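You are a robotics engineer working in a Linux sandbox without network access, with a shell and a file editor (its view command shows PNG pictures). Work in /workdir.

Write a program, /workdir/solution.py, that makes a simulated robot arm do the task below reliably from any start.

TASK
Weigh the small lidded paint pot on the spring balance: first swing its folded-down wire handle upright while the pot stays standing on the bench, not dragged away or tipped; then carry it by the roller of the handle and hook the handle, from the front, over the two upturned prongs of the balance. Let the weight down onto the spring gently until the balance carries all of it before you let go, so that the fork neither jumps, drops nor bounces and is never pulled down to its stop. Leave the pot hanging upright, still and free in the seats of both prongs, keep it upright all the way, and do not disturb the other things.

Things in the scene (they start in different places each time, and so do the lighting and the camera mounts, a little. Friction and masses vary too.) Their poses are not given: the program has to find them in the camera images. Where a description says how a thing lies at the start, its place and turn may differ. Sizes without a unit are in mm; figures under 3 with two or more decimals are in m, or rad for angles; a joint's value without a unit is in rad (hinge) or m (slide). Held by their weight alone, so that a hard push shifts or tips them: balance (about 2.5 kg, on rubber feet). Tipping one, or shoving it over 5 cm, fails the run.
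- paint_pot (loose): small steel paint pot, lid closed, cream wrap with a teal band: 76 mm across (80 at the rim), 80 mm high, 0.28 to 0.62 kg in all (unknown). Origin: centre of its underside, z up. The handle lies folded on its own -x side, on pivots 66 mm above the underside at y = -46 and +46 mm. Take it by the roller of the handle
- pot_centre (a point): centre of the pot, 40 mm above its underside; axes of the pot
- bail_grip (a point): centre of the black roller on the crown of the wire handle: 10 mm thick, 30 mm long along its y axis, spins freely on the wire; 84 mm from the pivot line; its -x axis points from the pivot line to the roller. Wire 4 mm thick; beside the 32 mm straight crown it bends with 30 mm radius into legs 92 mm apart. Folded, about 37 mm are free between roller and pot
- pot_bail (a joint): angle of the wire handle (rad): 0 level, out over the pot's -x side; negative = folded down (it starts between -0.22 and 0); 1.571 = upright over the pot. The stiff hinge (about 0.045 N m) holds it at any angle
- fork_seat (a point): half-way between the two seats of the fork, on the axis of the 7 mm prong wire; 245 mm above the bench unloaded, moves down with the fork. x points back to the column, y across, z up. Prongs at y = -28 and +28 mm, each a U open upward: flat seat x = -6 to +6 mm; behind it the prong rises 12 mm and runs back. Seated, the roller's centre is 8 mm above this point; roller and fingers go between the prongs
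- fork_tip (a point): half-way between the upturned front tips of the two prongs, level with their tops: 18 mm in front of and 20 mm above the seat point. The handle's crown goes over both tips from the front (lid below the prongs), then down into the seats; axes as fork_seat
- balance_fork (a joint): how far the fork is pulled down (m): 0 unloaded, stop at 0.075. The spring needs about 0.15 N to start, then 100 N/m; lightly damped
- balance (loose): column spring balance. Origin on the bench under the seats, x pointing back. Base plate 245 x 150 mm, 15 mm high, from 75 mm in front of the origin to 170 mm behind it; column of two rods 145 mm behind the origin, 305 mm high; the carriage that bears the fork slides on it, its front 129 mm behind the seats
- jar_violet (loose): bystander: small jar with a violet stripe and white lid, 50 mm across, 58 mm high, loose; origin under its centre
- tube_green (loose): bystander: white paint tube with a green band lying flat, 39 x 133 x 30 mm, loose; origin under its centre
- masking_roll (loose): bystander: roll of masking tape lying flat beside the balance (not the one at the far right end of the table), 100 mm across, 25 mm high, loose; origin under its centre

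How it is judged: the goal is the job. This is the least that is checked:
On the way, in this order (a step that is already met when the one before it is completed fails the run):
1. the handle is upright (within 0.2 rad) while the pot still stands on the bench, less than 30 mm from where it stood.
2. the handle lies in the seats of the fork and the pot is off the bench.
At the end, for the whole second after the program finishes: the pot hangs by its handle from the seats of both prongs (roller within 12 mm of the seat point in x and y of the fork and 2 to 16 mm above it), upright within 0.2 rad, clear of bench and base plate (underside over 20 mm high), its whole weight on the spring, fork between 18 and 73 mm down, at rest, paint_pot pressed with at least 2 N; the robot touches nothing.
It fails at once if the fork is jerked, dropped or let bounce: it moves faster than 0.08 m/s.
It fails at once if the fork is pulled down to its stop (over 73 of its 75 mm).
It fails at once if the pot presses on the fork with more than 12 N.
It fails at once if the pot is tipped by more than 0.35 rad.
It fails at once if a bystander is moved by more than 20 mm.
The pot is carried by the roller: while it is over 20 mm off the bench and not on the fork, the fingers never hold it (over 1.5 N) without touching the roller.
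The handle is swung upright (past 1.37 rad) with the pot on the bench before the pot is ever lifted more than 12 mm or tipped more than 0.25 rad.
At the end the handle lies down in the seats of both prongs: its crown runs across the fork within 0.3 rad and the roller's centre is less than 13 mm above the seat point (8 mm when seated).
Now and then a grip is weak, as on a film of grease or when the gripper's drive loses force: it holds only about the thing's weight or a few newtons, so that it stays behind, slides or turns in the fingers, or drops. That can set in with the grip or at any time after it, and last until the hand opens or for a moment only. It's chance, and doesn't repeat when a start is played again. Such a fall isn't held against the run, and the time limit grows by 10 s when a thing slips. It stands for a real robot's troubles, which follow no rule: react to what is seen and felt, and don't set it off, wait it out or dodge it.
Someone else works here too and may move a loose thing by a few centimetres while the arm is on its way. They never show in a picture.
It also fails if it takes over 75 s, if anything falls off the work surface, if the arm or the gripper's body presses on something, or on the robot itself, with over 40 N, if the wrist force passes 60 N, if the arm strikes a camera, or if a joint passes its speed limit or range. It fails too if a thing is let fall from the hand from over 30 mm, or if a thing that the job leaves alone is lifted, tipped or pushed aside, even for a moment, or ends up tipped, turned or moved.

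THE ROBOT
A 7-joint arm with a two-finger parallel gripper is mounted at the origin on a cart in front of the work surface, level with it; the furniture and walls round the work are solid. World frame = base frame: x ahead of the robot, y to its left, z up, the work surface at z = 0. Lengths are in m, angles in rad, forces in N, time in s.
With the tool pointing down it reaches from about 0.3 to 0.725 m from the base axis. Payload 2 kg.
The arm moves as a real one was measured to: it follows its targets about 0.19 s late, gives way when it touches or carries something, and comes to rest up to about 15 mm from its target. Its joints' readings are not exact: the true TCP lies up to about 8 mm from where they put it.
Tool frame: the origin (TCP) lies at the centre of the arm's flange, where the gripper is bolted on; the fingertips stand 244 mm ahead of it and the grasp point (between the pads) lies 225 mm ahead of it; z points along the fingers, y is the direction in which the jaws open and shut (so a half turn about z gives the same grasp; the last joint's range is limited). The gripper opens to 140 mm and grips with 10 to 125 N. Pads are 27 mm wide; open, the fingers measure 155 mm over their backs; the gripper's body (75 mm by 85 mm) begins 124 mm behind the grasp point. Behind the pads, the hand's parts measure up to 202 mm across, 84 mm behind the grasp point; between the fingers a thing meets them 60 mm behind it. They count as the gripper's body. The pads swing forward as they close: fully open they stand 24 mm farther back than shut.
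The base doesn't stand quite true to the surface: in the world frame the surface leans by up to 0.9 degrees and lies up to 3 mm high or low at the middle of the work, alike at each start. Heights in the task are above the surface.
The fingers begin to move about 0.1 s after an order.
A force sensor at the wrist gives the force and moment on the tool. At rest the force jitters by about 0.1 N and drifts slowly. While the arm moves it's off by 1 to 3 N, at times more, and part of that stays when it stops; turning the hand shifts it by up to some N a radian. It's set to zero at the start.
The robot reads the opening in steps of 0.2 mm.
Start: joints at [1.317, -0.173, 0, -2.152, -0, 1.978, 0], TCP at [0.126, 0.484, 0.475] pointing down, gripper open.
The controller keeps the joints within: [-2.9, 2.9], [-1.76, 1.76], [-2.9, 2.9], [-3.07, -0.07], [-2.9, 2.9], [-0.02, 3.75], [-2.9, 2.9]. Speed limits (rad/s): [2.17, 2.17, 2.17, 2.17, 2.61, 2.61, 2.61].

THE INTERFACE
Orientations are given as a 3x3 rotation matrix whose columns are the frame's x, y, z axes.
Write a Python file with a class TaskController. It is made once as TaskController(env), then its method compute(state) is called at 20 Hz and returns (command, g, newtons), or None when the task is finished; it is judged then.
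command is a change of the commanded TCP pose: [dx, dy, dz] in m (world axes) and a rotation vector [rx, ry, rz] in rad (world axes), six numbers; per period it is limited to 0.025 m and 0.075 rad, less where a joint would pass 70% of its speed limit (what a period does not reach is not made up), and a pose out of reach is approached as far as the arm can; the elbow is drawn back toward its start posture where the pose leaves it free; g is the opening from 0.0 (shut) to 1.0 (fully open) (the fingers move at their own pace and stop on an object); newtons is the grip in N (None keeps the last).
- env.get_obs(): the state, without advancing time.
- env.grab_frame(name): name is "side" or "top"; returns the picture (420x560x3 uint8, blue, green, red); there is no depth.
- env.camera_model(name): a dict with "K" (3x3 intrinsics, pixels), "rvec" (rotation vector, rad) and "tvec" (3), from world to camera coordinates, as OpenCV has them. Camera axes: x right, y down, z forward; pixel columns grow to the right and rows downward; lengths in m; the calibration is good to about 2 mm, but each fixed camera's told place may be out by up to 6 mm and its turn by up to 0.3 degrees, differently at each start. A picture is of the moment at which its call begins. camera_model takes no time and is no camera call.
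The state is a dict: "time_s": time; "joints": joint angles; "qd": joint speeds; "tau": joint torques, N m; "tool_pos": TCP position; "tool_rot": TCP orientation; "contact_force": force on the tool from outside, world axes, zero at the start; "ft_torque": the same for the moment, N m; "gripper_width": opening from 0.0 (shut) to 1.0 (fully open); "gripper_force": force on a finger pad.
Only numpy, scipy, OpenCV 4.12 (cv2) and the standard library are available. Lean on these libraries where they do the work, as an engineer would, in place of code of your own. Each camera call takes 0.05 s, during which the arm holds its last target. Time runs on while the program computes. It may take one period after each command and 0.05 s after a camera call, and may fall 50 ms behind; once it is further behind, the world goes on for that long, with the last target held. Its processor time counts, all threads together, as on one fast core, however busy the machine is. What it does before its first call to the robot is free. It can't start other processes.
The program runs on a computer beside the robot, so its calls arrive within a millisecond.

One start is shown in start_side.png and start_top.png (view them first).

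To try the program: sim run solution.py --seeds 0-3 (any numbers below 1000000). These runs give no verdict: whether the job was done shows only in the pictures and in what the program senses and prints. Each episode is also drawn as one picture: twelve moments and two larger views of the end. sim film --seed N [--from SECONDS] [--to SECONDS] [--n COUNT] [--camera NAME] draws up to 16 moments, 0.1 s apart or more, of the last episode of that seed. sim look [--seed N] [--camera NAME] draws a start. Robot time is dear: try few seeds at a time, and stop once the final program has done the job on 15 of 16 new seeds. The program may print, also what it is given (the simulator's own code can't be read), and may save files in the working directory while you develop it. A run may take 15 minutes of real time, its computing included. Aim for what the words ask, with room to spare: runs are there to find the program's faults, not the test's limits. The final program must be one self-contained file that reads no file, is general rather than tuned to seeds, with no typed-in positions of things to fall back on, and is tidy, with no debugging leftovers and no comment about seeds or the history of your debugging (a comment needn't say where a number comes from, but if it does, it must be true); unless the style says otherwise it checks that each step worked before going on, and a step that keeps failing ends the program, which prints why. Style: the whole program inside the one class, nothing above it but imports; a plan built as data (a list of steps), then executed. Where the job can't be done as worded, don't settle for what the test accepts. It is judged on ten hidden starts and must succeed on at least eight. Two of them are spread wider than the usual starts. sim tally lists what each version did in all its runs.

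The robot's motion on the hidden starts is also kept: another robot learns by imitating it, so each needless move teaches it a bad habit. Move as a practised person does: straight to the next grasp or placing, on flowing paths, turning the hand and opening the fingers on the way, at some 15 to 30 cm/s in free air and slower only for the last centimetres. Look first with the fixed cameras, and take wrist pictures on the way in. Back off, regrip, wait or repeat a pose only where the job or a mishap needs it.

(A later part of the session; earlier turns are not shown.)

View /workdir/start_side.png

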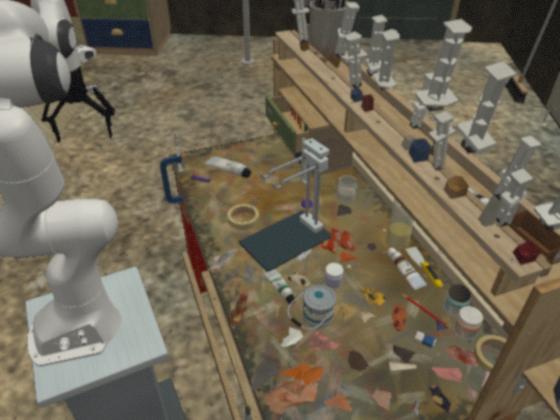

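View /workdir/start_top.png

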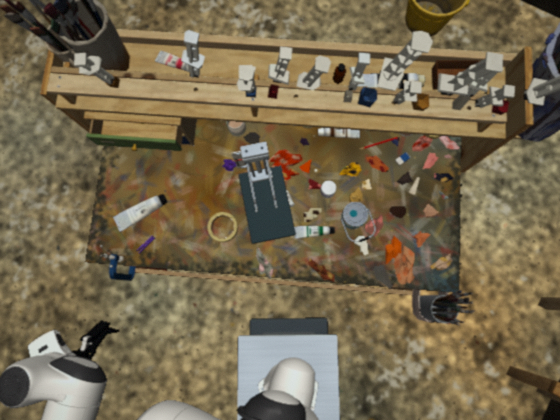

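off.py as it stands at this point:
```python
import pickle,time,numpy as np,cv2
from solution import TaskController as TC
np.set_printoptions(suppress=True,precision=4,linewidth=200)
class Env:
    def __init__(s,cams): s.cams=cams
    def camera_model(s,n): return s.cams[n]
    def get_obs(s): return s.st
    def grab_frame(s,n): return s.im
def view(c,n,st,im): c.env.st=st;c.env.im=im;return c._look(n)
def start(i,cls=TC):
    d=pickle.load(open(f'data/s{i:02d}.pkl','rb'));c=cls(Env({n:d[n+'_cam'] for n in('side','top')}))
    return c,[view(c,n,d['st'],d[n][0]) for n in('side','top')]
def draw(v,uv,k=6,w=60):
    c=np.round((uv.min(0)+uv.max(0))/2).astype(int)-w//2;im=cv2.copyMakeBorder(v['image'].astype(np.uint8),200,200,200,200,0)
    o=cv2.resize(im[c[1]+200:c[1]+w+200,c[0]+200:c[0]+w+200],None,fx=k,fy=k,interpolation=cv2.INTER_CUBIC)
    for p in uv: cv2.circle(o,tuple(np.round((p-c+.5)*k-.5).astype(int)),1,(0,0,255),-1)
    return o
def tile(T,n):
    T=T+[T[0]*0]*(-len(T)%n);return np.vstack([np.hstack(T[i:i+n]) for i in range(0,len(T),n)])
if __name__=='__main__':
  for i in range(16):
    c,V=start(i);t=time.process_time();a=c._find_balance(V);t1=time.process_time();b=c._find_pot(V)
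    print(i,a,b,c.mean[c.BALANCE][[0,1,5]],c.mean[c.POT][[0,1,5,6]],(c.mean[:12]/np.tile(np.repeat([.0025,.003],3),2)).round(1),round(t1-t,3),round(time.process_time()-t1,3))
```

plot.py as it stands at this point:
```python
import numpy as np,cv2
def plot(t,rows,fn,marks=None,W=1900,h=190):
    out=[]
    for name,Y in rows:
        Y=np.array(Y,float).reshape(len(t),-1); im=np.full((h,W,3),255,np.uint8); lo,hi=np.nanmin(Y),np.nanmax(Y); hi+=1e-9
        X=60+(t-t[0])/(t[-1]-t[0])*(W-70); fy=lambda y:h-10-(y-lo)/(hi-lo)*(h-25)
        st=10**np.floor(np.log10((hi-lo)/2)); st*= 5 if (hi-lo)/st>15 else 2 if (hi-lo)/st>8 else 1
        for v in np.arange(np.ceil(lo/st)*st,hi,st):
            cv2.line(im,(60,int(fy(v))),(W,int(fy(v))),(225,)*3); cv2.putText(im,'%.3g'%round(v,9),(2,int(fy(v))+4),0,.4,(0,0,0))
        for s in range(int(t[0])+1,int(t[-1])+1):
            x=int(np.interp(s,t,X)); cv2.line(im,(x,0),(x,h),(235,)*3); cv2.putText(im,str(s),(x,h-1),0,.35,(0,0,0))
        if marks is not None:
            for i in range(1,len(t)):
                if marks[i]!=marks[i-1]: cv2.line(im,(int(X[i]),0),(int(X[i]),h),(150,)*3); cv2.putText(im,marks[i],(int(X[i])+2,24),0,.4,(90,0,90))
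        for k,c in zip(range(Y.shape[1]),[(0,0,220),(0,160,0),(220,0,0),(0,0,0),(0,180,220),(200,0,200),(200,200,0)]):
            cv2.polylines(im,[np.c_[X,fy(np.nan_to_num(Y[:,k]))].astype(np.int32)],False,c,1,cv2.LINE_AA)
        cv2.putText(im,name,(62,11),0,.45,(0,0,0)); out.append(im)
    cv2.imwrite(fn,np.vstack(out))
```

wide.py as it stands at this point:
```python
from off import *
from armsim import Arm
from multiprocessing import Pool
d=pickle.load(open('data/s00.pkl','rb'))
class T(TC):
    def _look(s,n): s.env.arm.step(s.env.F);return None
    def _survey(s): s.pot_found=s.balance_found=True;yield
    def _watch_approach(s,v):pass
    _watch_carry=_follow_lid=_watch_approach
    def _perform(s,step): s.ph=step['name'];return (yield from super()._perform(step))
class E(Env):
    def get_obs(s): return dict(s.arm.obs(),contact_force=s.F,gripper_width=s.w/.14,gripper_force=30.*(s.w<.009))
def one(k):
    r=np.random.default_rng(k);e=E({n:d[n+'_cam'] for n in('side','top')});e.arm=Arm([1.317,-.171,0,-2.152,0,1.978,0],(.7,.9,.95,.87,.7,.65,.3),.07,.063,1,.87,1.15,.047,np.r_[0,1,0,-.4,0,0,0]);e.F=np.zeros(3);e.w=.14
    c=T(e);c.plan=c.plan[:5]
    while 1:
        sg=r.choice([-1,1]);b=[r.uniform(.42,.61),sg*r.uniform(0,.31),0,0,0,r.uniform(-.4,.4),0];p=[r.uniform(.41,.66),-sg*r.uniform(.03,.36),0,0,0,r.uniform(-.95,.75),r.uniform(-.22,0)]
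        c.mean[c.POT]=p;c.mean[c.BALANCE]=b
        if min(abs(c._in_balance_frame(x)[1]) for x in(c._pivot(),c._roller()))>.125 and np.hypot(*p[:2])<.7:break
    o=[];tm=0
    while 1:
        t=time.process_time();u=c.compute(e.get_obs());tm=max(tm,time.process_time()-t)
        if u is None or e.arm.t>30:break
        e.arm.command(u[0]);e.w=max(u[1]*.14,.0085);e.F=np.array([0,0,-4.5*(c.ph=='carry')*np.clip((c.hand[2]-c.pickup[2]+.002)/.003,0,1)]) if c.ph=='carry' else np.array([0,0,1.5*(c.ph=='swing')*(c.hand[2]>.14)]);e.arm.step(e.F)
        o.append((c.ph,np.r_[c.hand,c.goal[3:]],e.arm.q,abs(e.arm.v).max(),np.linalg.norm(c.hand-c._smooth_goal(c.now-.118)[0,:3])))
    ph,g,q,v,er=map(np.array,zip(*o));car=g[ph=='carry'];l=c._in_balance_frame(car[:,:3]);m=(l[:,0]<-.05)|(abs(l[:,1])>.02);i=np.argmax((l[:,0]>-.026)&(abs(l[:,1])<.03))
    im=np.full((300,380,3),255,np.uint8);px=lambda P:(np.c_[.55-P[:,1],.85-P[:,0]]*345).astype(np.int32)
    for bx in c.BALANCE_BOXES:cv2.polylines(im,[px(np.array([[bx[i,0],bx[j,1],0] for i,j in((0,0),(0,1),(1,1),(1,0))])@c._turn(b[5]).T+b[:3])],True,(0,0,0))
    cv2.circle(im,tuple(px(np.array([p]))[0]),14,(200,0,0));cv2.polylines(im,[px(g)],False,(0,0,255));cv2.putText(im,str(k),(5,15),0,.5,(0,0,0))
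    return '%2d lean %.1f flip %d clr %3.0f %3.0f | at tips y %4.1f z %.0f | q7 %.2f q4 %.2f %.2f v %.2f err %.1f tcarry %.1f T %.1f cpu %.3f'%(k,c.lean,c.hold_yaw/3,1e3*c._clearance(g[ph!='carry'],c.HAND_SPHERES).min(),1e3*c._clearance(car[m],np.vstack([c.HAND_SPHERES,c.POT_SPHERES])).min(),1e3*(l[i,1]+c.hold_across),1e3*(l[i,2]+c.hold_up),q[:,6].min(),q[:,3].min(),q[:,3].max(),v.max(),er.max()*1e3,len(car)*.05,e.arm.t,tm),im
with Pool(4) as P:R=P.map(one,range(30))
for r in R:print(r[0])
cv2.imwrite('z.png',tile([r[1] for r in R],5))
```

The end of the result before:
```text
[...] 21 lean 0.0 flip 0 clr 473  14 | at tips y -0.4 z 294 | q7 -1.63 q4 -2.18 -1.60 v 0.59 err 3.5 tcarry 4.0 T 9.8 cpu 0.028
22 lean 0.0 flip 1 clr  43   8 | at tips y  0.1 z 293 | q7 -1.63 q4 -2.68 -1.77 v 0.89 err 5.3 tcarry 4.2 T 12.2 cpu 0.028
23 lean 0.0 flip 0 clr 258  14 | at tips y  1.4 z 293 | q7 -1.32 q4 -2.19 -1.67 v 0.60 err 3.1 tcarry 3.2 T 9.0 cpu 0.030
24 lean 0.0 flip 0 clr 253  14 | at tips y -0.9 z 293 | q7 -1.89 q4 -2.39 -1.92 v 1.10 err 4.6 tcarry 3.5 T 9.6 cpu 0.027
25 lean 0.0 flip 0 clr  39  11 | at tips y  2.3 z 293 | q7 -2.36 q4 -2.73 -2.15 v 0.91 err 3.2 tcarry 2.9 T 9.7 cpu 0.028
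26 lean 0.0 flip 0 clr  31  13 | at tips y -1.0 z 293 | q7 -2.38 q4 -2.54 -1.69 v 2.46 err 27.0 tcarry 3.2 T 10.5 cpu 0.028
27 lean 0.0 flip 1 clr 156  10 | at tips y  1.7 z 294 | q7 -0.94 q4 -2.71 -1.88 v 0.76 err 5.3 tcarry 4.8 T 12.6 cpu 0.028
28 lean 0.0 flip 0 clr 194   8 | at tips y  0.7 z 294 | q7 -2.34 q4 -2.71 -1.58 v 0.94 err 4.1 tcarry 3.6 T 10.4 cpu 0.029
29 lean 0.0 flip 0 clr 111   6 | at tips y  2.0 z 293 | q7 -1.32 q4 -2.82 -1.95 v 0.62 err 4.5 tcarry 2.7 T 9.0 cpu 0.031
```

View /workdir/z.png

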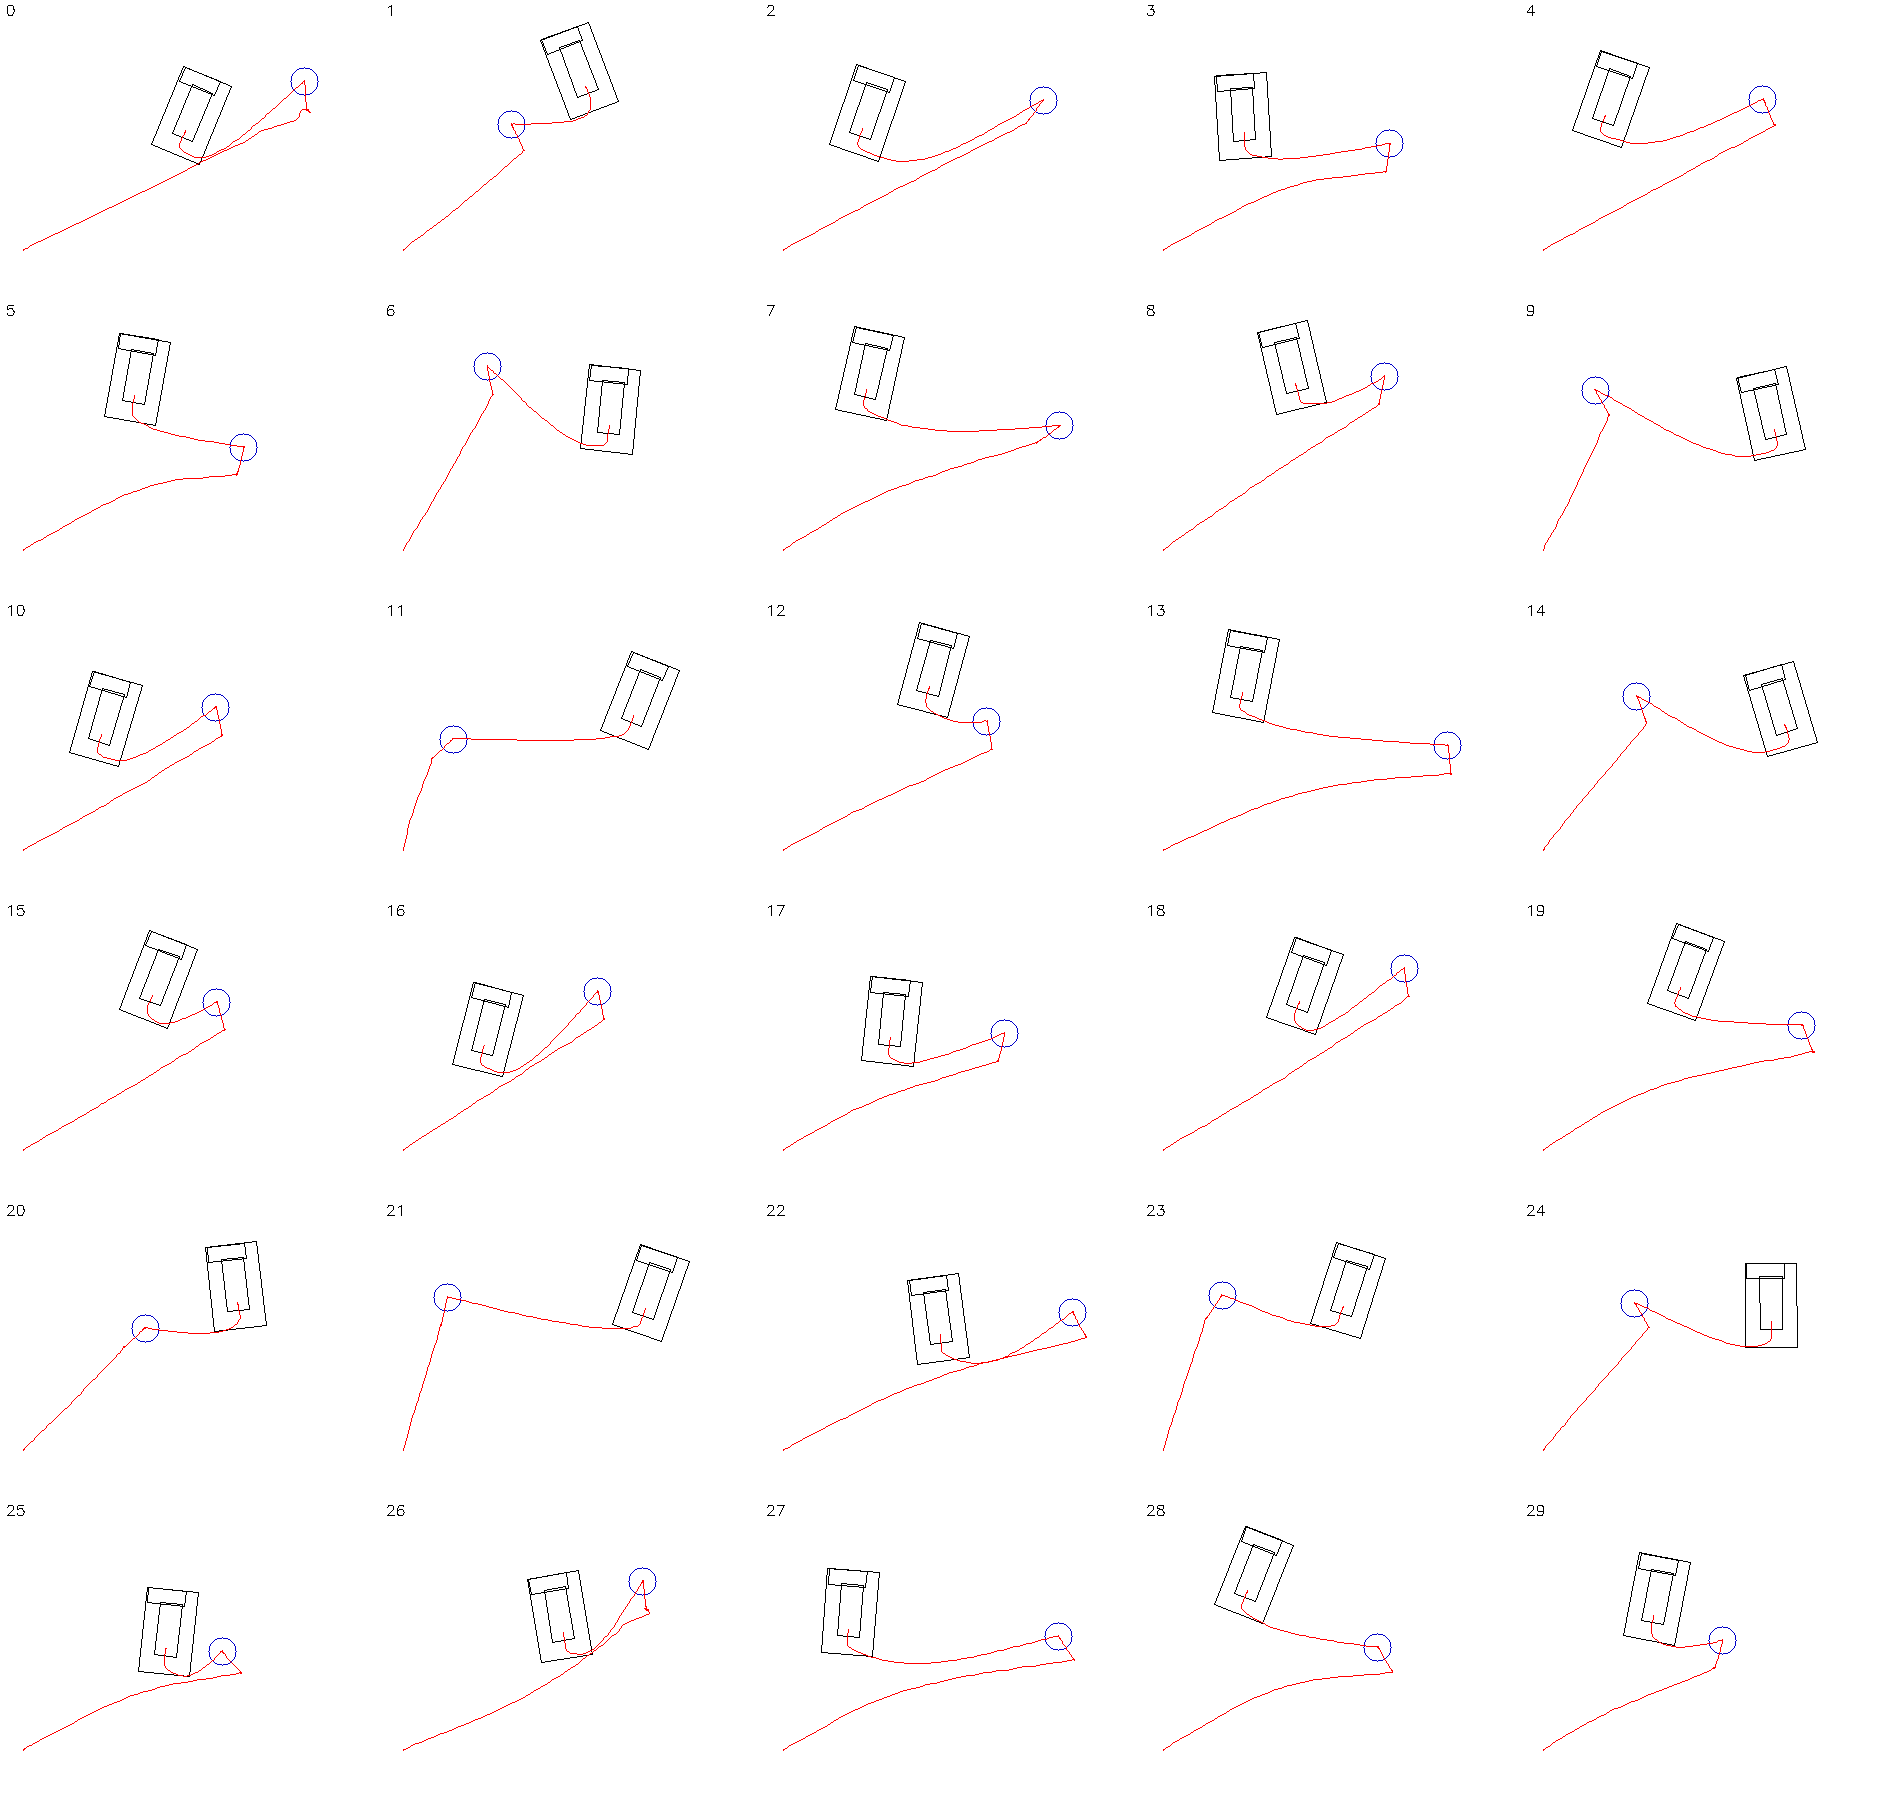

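```bash
cd /workdir; python3 - <<'E'
s=open('wide.py').read()
s=s.replace("    ph,g,q,v,er=map","    if k in(0,26):pickle.dump((o,U),open(f'logs/w{k}.pkl','wb'))\n    ph,g,q,v,er=map").replace("o=[];tm=0","o=[];U=[];tm=0").replace("        e.arm.command(u[0]);","        e.arm.command(u[0]);U.append(np.r_[e.arm.t,u[0],e.arm.qc]);")
open('wide.py','w').write(s)
E
OMP_NUM_THREADS=1 python3 wide.py >/dev/null; python3 - <<'E'
from off import *
from plot import plot
o,U=pickle.load(open('logs/w26.pkl','rb'));U=np.array(U);ph,g,q,v,er=map(np.array,zip(*o))
m=U[:,0]<7
plot(U[m,0],[('q',q[m]),('dqc',np.diff(U[:,7:],axis=0,prepend=U[:1,7:])[m]),('step',U[m,1:4]),('spin',U[m,4:7]),('err',er[m])],'z.png',ph[m],h=260)
E
```

View /workdir/z.png

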